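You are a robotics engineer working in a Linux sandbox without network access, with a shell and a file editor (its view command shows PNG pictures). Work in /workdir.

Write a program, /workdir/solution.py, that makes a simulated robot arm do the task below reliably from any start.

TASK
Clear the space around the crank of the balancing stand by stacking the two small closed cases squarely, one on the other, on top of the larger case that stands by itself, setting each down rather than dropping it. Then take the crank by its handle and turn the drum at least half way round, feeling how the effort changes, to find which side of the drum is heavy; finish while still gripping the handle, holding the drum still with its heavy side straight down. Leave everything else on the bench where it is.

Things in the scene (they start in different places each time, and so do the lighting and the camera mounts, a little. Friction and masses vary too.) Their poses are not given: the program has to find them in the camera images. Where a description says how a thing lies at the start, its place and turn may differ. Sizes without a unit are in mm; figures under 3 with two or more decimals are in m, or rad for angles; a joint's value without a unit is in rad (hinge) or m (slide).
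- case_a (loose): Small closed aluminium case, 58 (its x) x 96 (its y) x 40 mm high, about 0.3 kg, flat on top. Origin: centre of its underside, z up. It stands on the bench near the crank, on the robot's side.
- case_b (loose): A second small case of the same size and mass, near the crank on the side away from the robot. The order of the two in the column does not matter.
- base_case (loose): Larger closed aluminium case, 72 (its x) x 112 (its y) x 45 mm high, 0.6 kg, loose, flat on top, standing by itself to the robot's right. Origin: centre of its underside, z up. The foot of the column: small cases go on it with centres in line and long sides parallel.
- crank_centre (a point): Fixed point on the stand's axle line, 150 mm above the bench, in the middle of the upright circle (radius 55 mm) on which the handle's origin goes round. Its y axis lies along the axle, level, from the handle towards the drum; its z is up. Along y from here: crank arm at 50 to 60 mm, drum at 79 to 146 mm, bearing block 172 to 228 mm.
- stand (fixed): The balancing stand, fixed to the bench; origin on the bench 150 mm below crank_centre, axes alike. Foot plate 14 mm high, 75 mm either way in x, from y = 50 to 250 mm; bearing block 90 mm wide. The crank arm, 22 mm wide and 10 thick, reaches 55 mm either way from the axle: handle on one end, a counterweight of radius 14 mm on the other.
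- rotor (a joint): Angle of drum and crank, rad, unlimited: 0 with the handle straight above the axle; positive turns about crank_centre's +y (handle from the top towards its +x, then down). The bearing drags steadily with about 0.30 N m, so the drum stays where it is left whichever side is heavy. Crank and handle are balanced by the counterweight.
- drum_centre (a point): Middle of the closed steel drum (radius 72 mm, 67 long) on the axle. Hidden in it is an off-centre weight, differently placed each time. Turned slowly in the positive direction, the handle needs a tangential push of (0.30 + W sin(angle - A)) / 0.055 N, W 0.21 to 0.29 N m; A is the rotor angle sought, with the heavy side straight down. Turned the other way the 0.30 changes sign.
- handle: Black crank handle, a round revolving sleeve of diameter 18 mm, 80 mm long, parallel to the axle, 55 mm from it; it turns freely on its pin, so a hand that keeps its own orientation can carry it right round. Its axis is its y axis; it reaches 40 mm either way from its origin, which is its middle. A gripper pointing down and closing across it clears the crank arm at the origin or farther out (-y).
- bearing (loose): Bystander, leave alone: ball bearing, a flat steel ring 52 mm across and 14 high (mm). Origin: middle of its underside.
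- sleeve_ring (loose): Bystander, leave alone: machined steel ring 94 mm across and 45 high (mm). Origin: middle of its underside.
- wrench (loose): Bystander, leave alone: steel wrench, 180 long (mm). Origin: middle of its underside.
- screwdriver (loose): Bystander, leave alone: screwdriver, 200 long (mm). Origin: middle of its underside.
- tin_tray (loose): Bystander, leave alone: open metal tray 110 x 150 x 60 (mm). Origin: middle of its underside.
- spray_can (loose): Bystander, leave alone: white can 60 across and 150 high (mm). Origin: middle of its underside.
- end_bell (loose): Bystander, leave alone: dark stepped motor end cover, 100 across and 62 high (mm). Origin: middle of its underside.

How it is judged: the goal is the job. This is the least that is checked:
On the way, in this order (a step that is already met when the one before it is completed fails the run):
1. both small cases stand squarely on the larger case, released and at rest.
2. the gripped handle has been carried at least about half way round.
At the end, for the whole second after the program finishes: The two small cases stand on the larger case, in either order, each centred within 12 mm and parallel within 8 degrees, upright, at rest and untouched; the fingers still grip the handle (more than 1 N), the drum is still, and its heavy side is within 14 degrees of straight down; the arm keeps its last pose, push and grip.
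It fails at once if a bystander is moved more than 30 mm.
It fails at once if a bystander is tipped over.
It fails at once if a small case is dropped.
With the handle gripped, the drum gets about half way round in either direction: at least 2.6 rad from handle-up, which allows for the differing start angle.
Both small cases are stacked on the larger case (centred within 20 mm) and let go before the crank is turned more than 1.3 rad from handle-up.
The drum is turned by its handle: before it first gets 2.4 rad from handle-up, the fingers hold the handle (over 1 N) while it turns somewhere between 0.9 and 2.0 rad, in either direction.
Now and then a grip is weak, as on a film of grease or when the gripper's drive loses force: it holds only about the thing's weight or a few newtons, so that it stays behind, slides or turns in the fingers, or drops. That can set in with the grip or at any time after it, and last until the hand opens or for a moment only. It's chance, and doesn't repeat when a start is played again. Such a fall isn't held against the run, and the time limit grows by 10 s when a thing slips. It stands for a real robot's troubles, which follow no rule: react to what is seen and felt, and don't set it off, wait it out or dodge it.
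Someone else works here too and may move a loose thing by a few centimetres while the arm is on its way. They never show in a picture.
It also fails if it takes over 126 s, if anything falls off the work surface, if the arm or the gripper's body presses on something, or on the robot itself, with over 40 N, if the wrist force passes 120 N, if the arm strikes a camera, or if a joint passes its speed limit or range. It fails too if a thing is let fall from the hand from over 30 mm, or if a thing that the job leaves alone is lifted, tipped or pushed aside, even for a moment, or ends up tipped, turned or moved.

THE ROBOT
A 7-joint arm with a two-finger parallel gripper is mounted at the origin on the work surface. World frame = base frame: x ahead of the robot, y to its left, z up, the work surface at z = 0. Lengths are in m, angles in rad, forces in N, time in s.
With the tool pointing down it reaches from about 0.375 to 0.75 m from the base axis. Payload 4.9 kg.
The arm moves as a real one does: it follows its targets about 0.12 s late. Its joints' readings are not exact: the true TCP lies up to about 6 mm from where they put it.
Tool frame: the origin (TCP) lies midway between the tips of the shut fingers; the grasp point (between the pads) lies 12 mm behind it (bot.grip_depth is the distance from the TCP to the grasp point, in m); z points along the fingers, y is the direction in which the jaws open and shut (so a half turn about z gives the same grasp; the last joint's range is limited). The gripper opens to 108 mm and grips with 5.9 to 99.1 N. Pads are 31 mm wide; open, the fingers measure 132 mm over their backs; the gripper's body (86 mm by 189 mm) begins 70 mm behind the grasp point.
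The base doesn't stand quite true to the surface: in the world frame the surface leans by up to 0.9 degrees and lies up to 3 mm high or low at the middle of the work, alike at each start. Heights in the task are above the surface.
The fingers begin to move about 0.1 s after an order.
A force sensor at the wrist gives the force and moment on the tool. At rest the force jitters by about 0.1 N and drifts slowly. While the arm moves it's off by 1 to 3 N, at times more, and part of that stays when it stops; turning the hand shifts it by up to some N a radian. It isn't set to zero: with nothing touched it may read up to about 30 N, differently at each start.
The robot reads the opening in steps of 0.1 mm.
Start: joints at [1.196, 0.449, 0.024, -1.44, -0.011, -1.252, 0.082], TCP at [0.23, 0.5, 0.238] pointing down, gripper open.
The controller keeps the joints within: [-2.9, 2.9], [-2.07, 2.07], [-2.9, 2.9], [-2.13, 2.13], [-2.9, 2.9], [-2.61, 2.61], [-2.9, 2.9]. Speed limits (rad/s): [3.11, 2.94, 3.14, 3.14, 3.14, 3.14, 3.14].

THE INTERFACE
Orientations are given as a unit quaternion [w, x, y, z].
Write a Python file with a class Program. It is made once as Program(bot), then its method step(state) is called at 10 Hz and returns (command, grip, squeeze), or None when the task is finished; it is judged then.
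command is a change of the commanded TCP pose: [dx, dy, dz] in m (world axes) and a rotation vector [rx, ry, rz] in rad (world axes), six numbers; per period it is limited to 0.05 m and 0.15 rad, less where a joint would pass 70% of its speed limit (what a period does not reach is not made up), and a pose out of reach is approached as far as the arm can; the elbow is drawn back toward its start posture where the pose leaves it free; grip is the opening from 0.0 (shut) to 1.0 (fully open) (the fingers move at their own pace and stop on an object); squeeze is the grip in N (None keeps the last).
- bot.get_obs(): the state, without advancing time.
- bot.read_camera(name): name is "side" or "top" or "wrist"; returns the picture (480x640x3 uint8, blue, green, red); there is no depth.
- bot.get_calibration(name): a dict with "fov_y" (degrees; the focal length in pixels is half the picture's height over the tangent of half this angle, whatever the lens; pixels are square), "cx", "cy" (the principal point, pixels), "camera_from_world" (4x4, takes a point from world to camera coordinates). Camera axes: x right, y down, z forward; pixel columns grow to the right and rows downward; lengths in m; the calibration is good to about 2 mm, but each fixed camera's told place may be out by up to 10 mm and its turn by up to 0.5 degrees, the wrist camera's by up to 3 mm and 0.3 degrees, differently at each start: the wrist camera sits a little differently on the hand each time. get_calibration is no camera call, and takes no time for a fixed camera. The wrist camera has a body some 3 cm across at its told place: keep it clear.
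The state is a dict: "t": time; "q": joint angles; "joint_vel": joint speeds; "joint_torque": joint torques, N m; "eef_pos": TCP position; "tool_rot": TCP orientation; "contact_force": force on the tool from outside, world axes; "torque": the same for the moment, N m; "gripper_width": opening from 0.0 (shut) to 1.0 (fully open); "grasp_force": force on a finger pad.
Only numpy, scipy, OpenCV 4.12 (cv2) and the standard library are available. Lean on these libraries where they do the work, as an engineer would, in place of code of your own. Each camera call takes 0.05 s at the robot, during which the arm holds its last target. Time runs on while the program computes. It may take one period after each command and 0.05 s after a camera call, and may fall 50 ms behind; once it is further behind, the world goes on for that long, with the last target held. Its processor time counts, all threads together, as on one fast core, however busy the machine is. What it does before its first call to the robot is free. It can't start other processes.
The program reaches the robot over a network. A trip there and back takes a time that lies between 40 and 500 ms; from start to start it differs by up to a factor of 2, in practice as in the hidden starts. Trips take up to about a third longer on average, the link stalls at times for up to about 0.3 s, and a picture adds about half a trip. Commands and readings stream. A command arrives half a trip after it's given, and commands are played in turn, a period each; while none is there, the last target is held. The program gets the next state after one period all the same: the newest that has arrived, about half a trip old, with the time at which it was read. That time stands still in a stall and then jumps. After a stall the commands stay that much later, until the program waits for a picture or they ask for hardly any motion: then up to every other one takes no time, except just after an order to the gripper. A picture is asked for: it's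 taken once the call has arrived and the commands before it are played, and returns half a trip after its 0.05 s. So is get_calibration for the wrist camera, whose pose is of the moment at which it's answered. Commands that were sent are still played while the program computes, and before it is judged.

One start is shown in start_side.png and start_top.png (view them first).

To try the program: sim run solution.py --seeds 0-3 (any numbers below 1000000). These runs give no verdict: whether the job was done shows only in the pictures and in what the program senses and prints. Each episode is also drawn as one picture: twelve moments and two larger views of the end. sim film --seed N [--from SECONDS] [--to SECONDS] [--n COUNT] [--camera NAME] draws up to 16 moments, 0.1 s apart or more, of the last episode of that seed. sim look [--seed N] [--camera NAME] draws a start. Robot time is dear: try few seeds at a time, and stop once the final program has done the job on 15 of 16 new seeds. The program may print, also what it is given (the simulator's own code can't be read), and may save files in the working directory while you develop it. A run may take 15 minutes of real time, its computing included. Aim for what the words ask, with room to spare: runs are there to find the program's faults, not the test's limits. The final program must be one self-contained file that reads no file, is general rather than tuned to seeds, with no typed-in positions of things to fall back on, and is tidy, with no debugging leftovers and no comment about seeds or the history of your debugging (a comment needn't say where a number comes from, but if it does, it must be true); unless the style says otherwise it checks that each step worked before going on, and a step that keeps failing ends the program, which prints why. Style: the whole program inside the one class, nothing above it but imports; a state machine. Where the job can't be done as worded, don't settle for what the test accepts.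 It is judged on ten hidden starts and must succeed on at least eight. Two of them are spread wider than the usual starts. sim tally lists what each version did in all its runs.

View /workdir/start_side.png

View /workdir/start_top.png

```bash
cd /workdir; ls -la; sim --help; sim run --help; sim look --help; sim film --help; nproc; python3 -V
```

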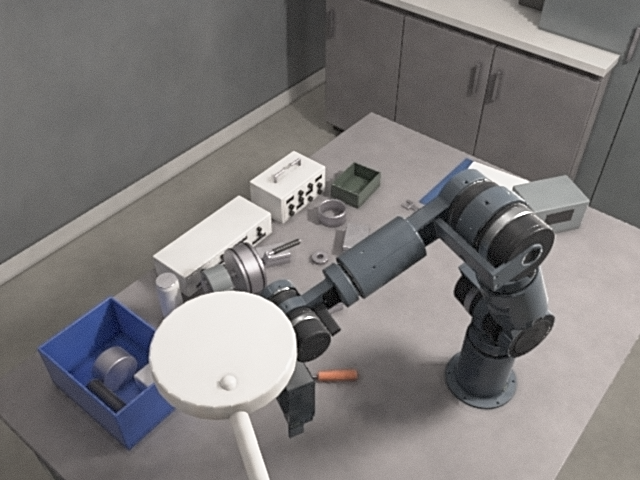

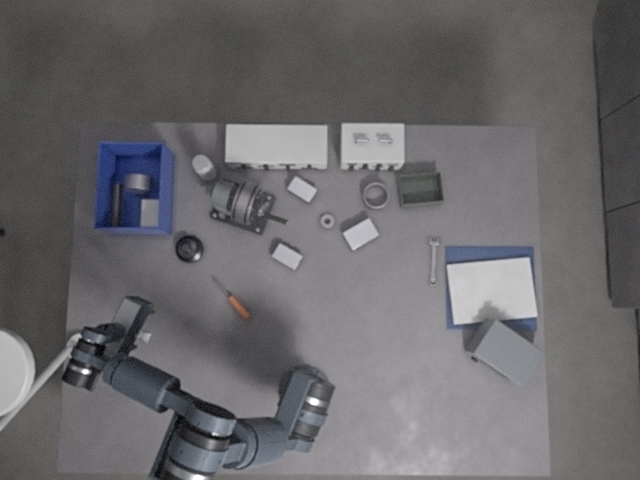

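```text
total 860
drwxr-xr-x  3 agent agent   4096 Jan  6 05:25 .
drwxr-xr-x 23 root  root    4096 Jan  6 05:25 ..
drwxr-xr-x  2 agent agent   4096 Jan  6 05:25 pics
-rw-r--r--  1 agent agent 453792 Jan  1  1970 start_side.png
-rw-r--r--  1 agent agent 410613 Jan  1  1970 start_top.png
usage: sim [-h] {run,look,film,tally} ...

positional arguments:
  {run,look,film,tally}

options:
  -h, --help            show this help message and exit
usage: sim run [-h] [--seeds SEEDS] [--film] program

positional arguments:
  program

options:
  -h, --help     show this help message and exit
  --seeds SEEDS
  --film
usage: sim look [-h] [--seed SEED] [--camera CAMERA]

options:
  -h, --help       show this help message and exit
  --seed SEED
  --camera CAMERA
usage: sim film [-h] [--seed SEED] [--from START] [--to STOP] [--n N]
                [--camera CAMERA]

options:
  -h, --help       show this help message and exit
  --seed SEED
  --from START
  --to STOP
  --n N
  --camera CAMERA
4
Python 3.13.15
```

```bash
cd /workdir; for s in 0 1 2 3 4 5; do sim look --seed $s --camera top; done; sim look --seed 0 --camera wrist; sim look --seed 1 --camera side; ls pics; sim tally; python3 -c "import cv2,scipy,numpy;print(cv2.__version__,scipy.__version__,numpy.__version__)"; pip list 2>/dev/null
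```

```text
picture: /workdir/pics/look_1.png
picture: /workdir/pics/look_2.png
picture: /workdir/pics/look_3.png
picture: /workdir/pics/look_4.png
picture: /workdir/pics/look_5.png
picture: /workdir/pics/look_6.png
picture: /workdir/pics/look_7.png
picture: /workdir/pics/look_8.png
look_1.png
look_2.png
look_3.png
look_4.png
look_5.png
look_6.png
look_7.png
look_8.png
no runs yet
4.12.0 1.16.1 2.3.5
```

```bash
cd /workdir; python3 -c "
import cv2,numpy as np
ims=[cv2.imread(f'pics/look_{i}.png') for i in range(1,9)]
print([i.shape for i in ims])
c=[cv2.resize(i[90:360,140:500],None,fx=2,fy=2,interpolation=cv2.INTER_CUBIC) for i in ims[:6]]
cv2.imwrite('m.png',np.vstack([np.hstack(c[0:2]),np.hstack(c[2:4]),np.hstack(c[4:6])]))
cv2.imwrite('m2.png',np.hstack(ims[6:]))
"
```

View /workdir/m.png

View /workdir/m2.png

```text
[(480, 640, 3), (480, 640, 3), (480, 640, 3), (480, 640, 3), (480, 640, 3), (480, 640, 3), (480, 640, 3), (480, 640, 3)]
```

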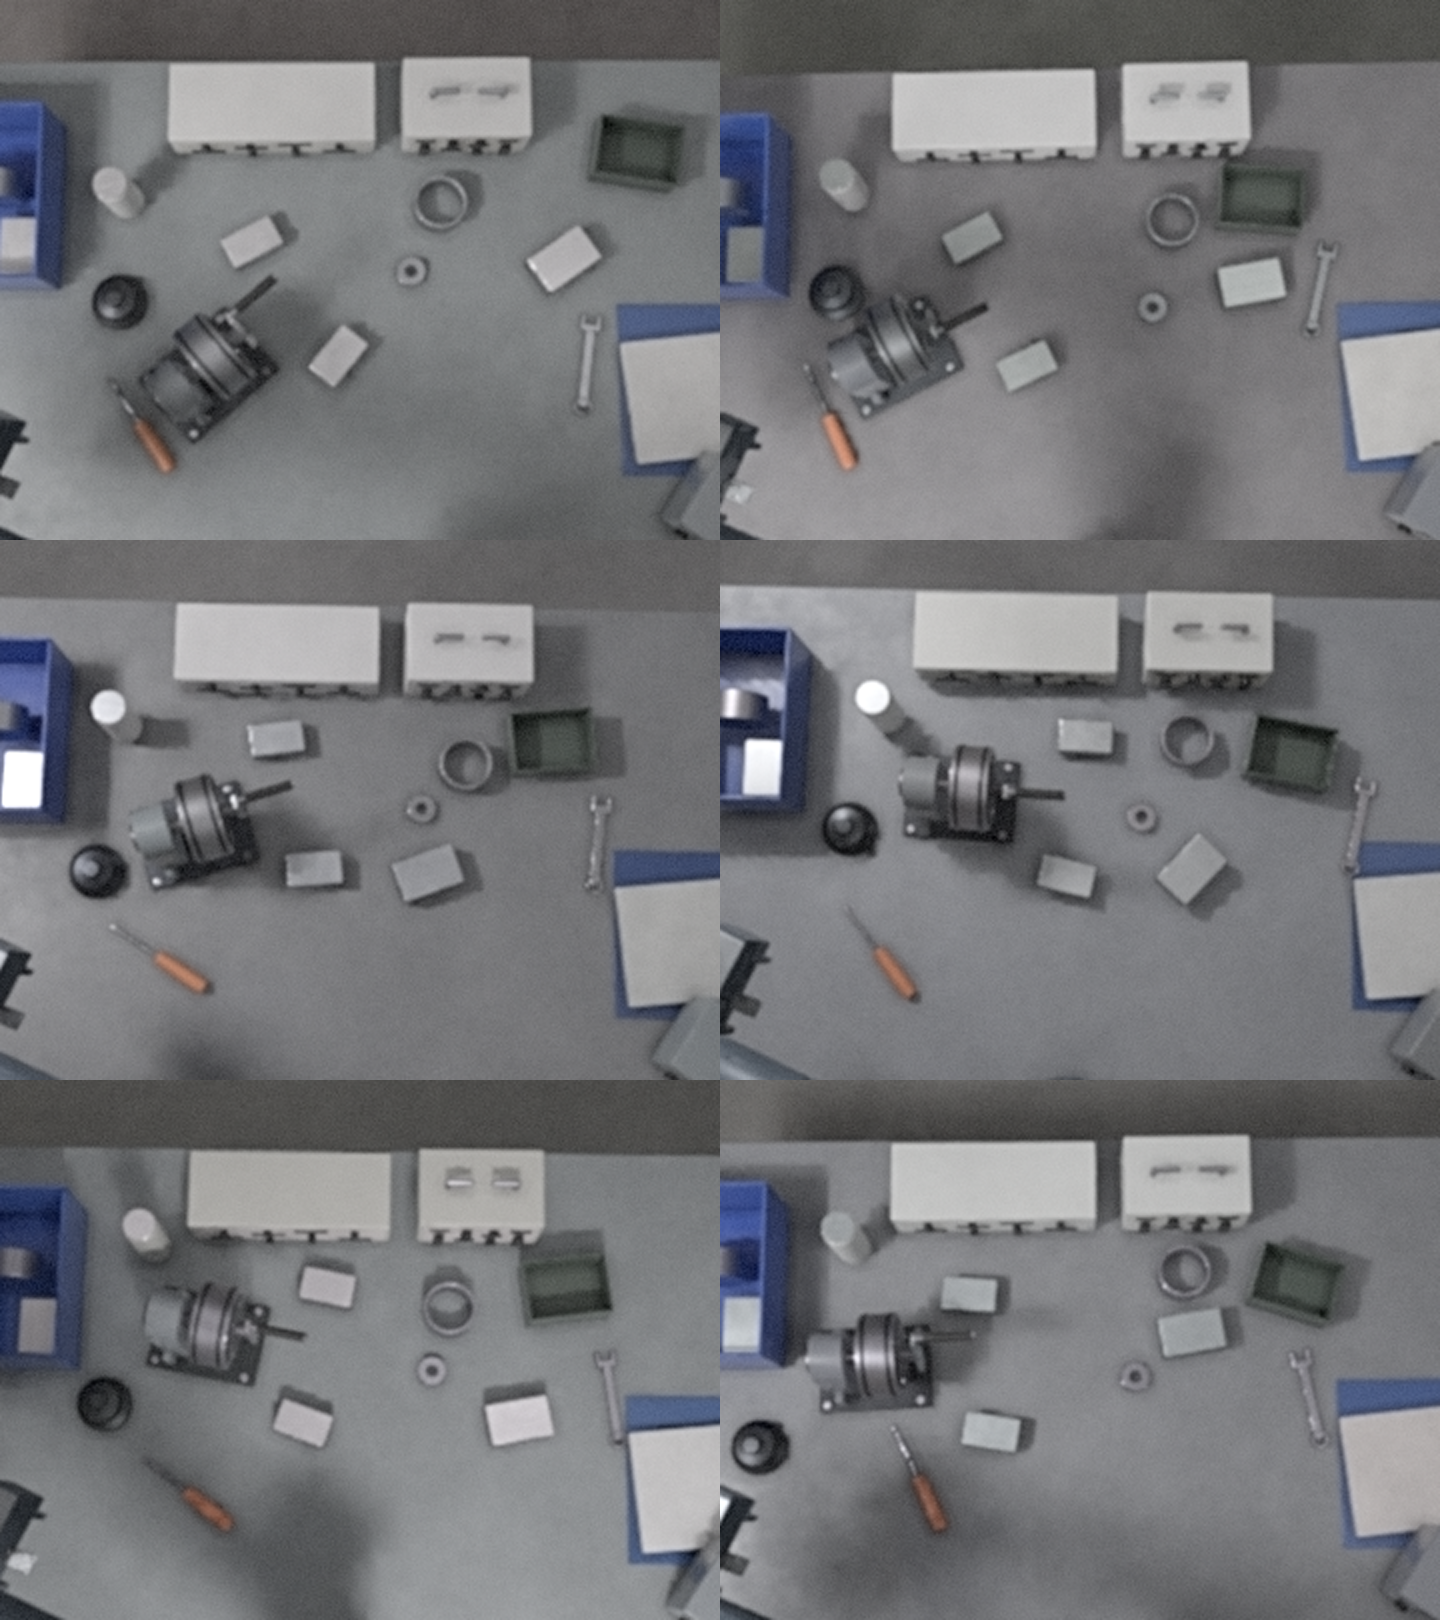

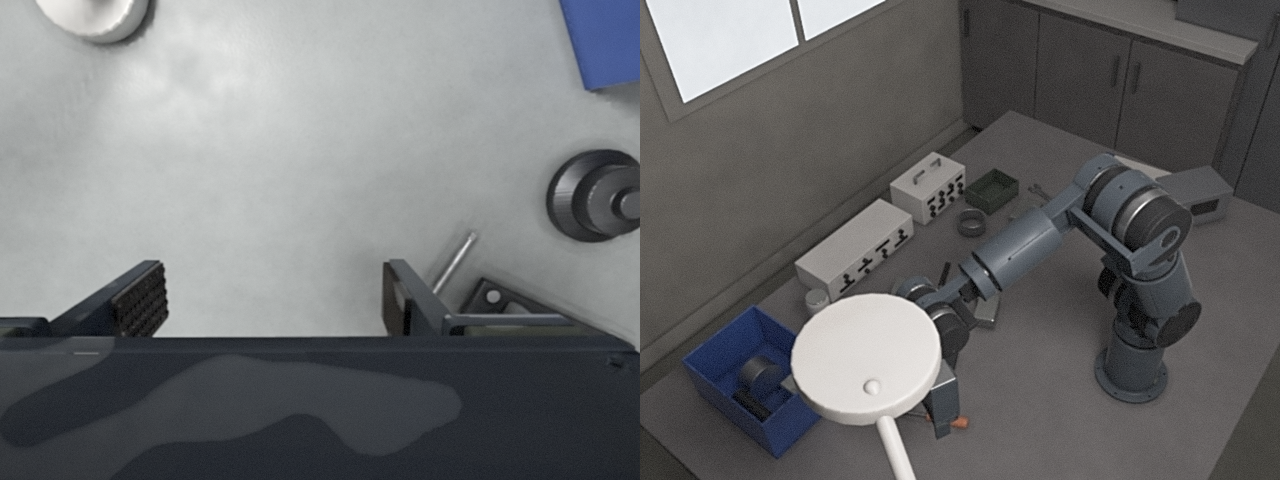

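```bash
cd /workdir; mkdir -p data; cat > probe.py <<'E'
import numpy as np, cv2, time, pickle
class Program:
    def __init__(s,bot):
        s.bot=bot; s.n=0
        np.set_printoptions(precision=4,suppress=True)
        print(bot.get_obs(), bot.grip_depth, [a for a in dir(bot) if a[0]!='_'])
        for c in ['top','side','wrist']:
            print(c,bot.get_calibration(c), bot.get_obs()['t'])
    def step(s,st):
        s.n+=1
        print(st['t'],st['eef_pos'],st['contact_force'])
        if s.n>12: return None
        return [0,0,0.02 if s.n<5 else 0,0,0,0],1.0,None
E
sim run probe.py --seeds 0
```

```text
seed 0: ran (2.87 s)
  peaks (forces smoothed over 0.04 s; joint_speed as a share of its limit): {'wrist_N': 1.97, 'joint_speed': 0.16}
  printed:
    {'t': 0.0, 'q': array([ 1.1962,  0.4499,  0.0244, -1.4406, -0.0111, -1.2524,  0.0816]), 'joint_vel': array([-0.0009, -0.0003, -0.0006, -0.0002,  0.0004,  0.0017,  0.0002]), 'joint_torque': array([  0.5077, -40.1816,  -1.7965,  14.8155,  -0.8062,   0.0094,
             0.0599]), 'eef_pos': array([0.2296, 0.4995, 0.238 ]), 'tool_rot': array([ 0.0003,  0.8419,  0.5396, -0.0005]), 'contact_force': array([  3.2466,   6.1562, -10.3062]), 'torque': array([ 0.1387, -0.1883, -0.0713]), 'grasp_force': 0.0, 'gripper_width': 1.0004557291666667} 0.0115 ['PlanningError', 'get_calibration', 'get_obs', 'grip_depth', 'read_camera']
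    top {'fov_y': 48.340478792522, 'cx': 319.48796763076865, 'cy': 235.45086722297563, 'camera_from_world': array([[-0.0102, -0.9999, -0.0019, -0.0354],
           [-0.9883,  0.0103, -0.1519,  0.545 ],
           [ 0.1519,  0.0004, -0.9884,  1.8314],
           [ 0.    ,  0.    ,  0.    ,  1.    ]])} 0.0
    side {'fov_y': 40.15268853191791, 'cx': 332.6605089584887, 'cy': 245.42103781681416, 'camera_from_world': array([[-0.7769, -0.6296,  0.0016,  0.3839],
           [-0.4345,  0.5344, -0.725 ,  0.3408],
           [ 0.4556, -0.564 , -0.6887,  1.6733],
           [ 0.    ,  0.    ,  0.    ,  1.    ]])} 0.0
    wrist {'fov_y': 62.36217097334423, 'cx': 314.94387589365084, 'cy': 234.32563923165452, 'camera_from_world': array([[ 0.9085, -0.4179, -0.0013, -0.0201],
           [-0.4059, -0.8831,  0.2353,  0.5027],
           [-0.0995, -0.2133, -0.9719,  0.5613],
           [ 0.    ,  0.    ,  0.    ,  1.    ]])} 0.125
    0.125 [0.2295 0.4996 0.238 ] [  3.2766   6.1159 -10.2624]
    0.2333 [0.2295 0.4996 0.238 ] [  3.213    6.149  -10.3252]
    0.3333 [0.2296 0.4995 0.238 ] [  3.2144   6.2399 -10.4034]
    0.425 [0.2295 0.4993 0.2383] [  3.0092   6.3499 -11.8085]
    0.5333 [0.229  0.4987 0.25  ] [  2.8783   6.7778 -13.0978]
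    0.6333 [0.2292 0.4997 0.2697] [  2.6618   7.2358 -11.0772]
    0.725 [0.2293 0.4999 0.2885] [  2.205    5.1256 -10.5498]
    0.8167 [0.2294 0.5001 0.3066] [ 1.7172  5.9118 -8.3289]
    0.9167 [0.2297 0.5007 0.3168] [ 3.1456  6.2163 -9.7192]
    1.0333 [0.2294 0.4995 0.3177] [  3.3944   6.3442 -10.4206]
    1.125 [0.2294 0.4994 0.3179] [  3.2393   6.3187 -10.5654]
    1.2167 [0.2295 0.4995 0.3181] [  3.4313   6.3646 -10.6334]
    1.3333 [0.2296 0.4996 0.3182] [  3.1972   6.3005 -10.454 ]
seed 0 drawn, picture: /workdir/pics/film_1_0.png
1 run
```

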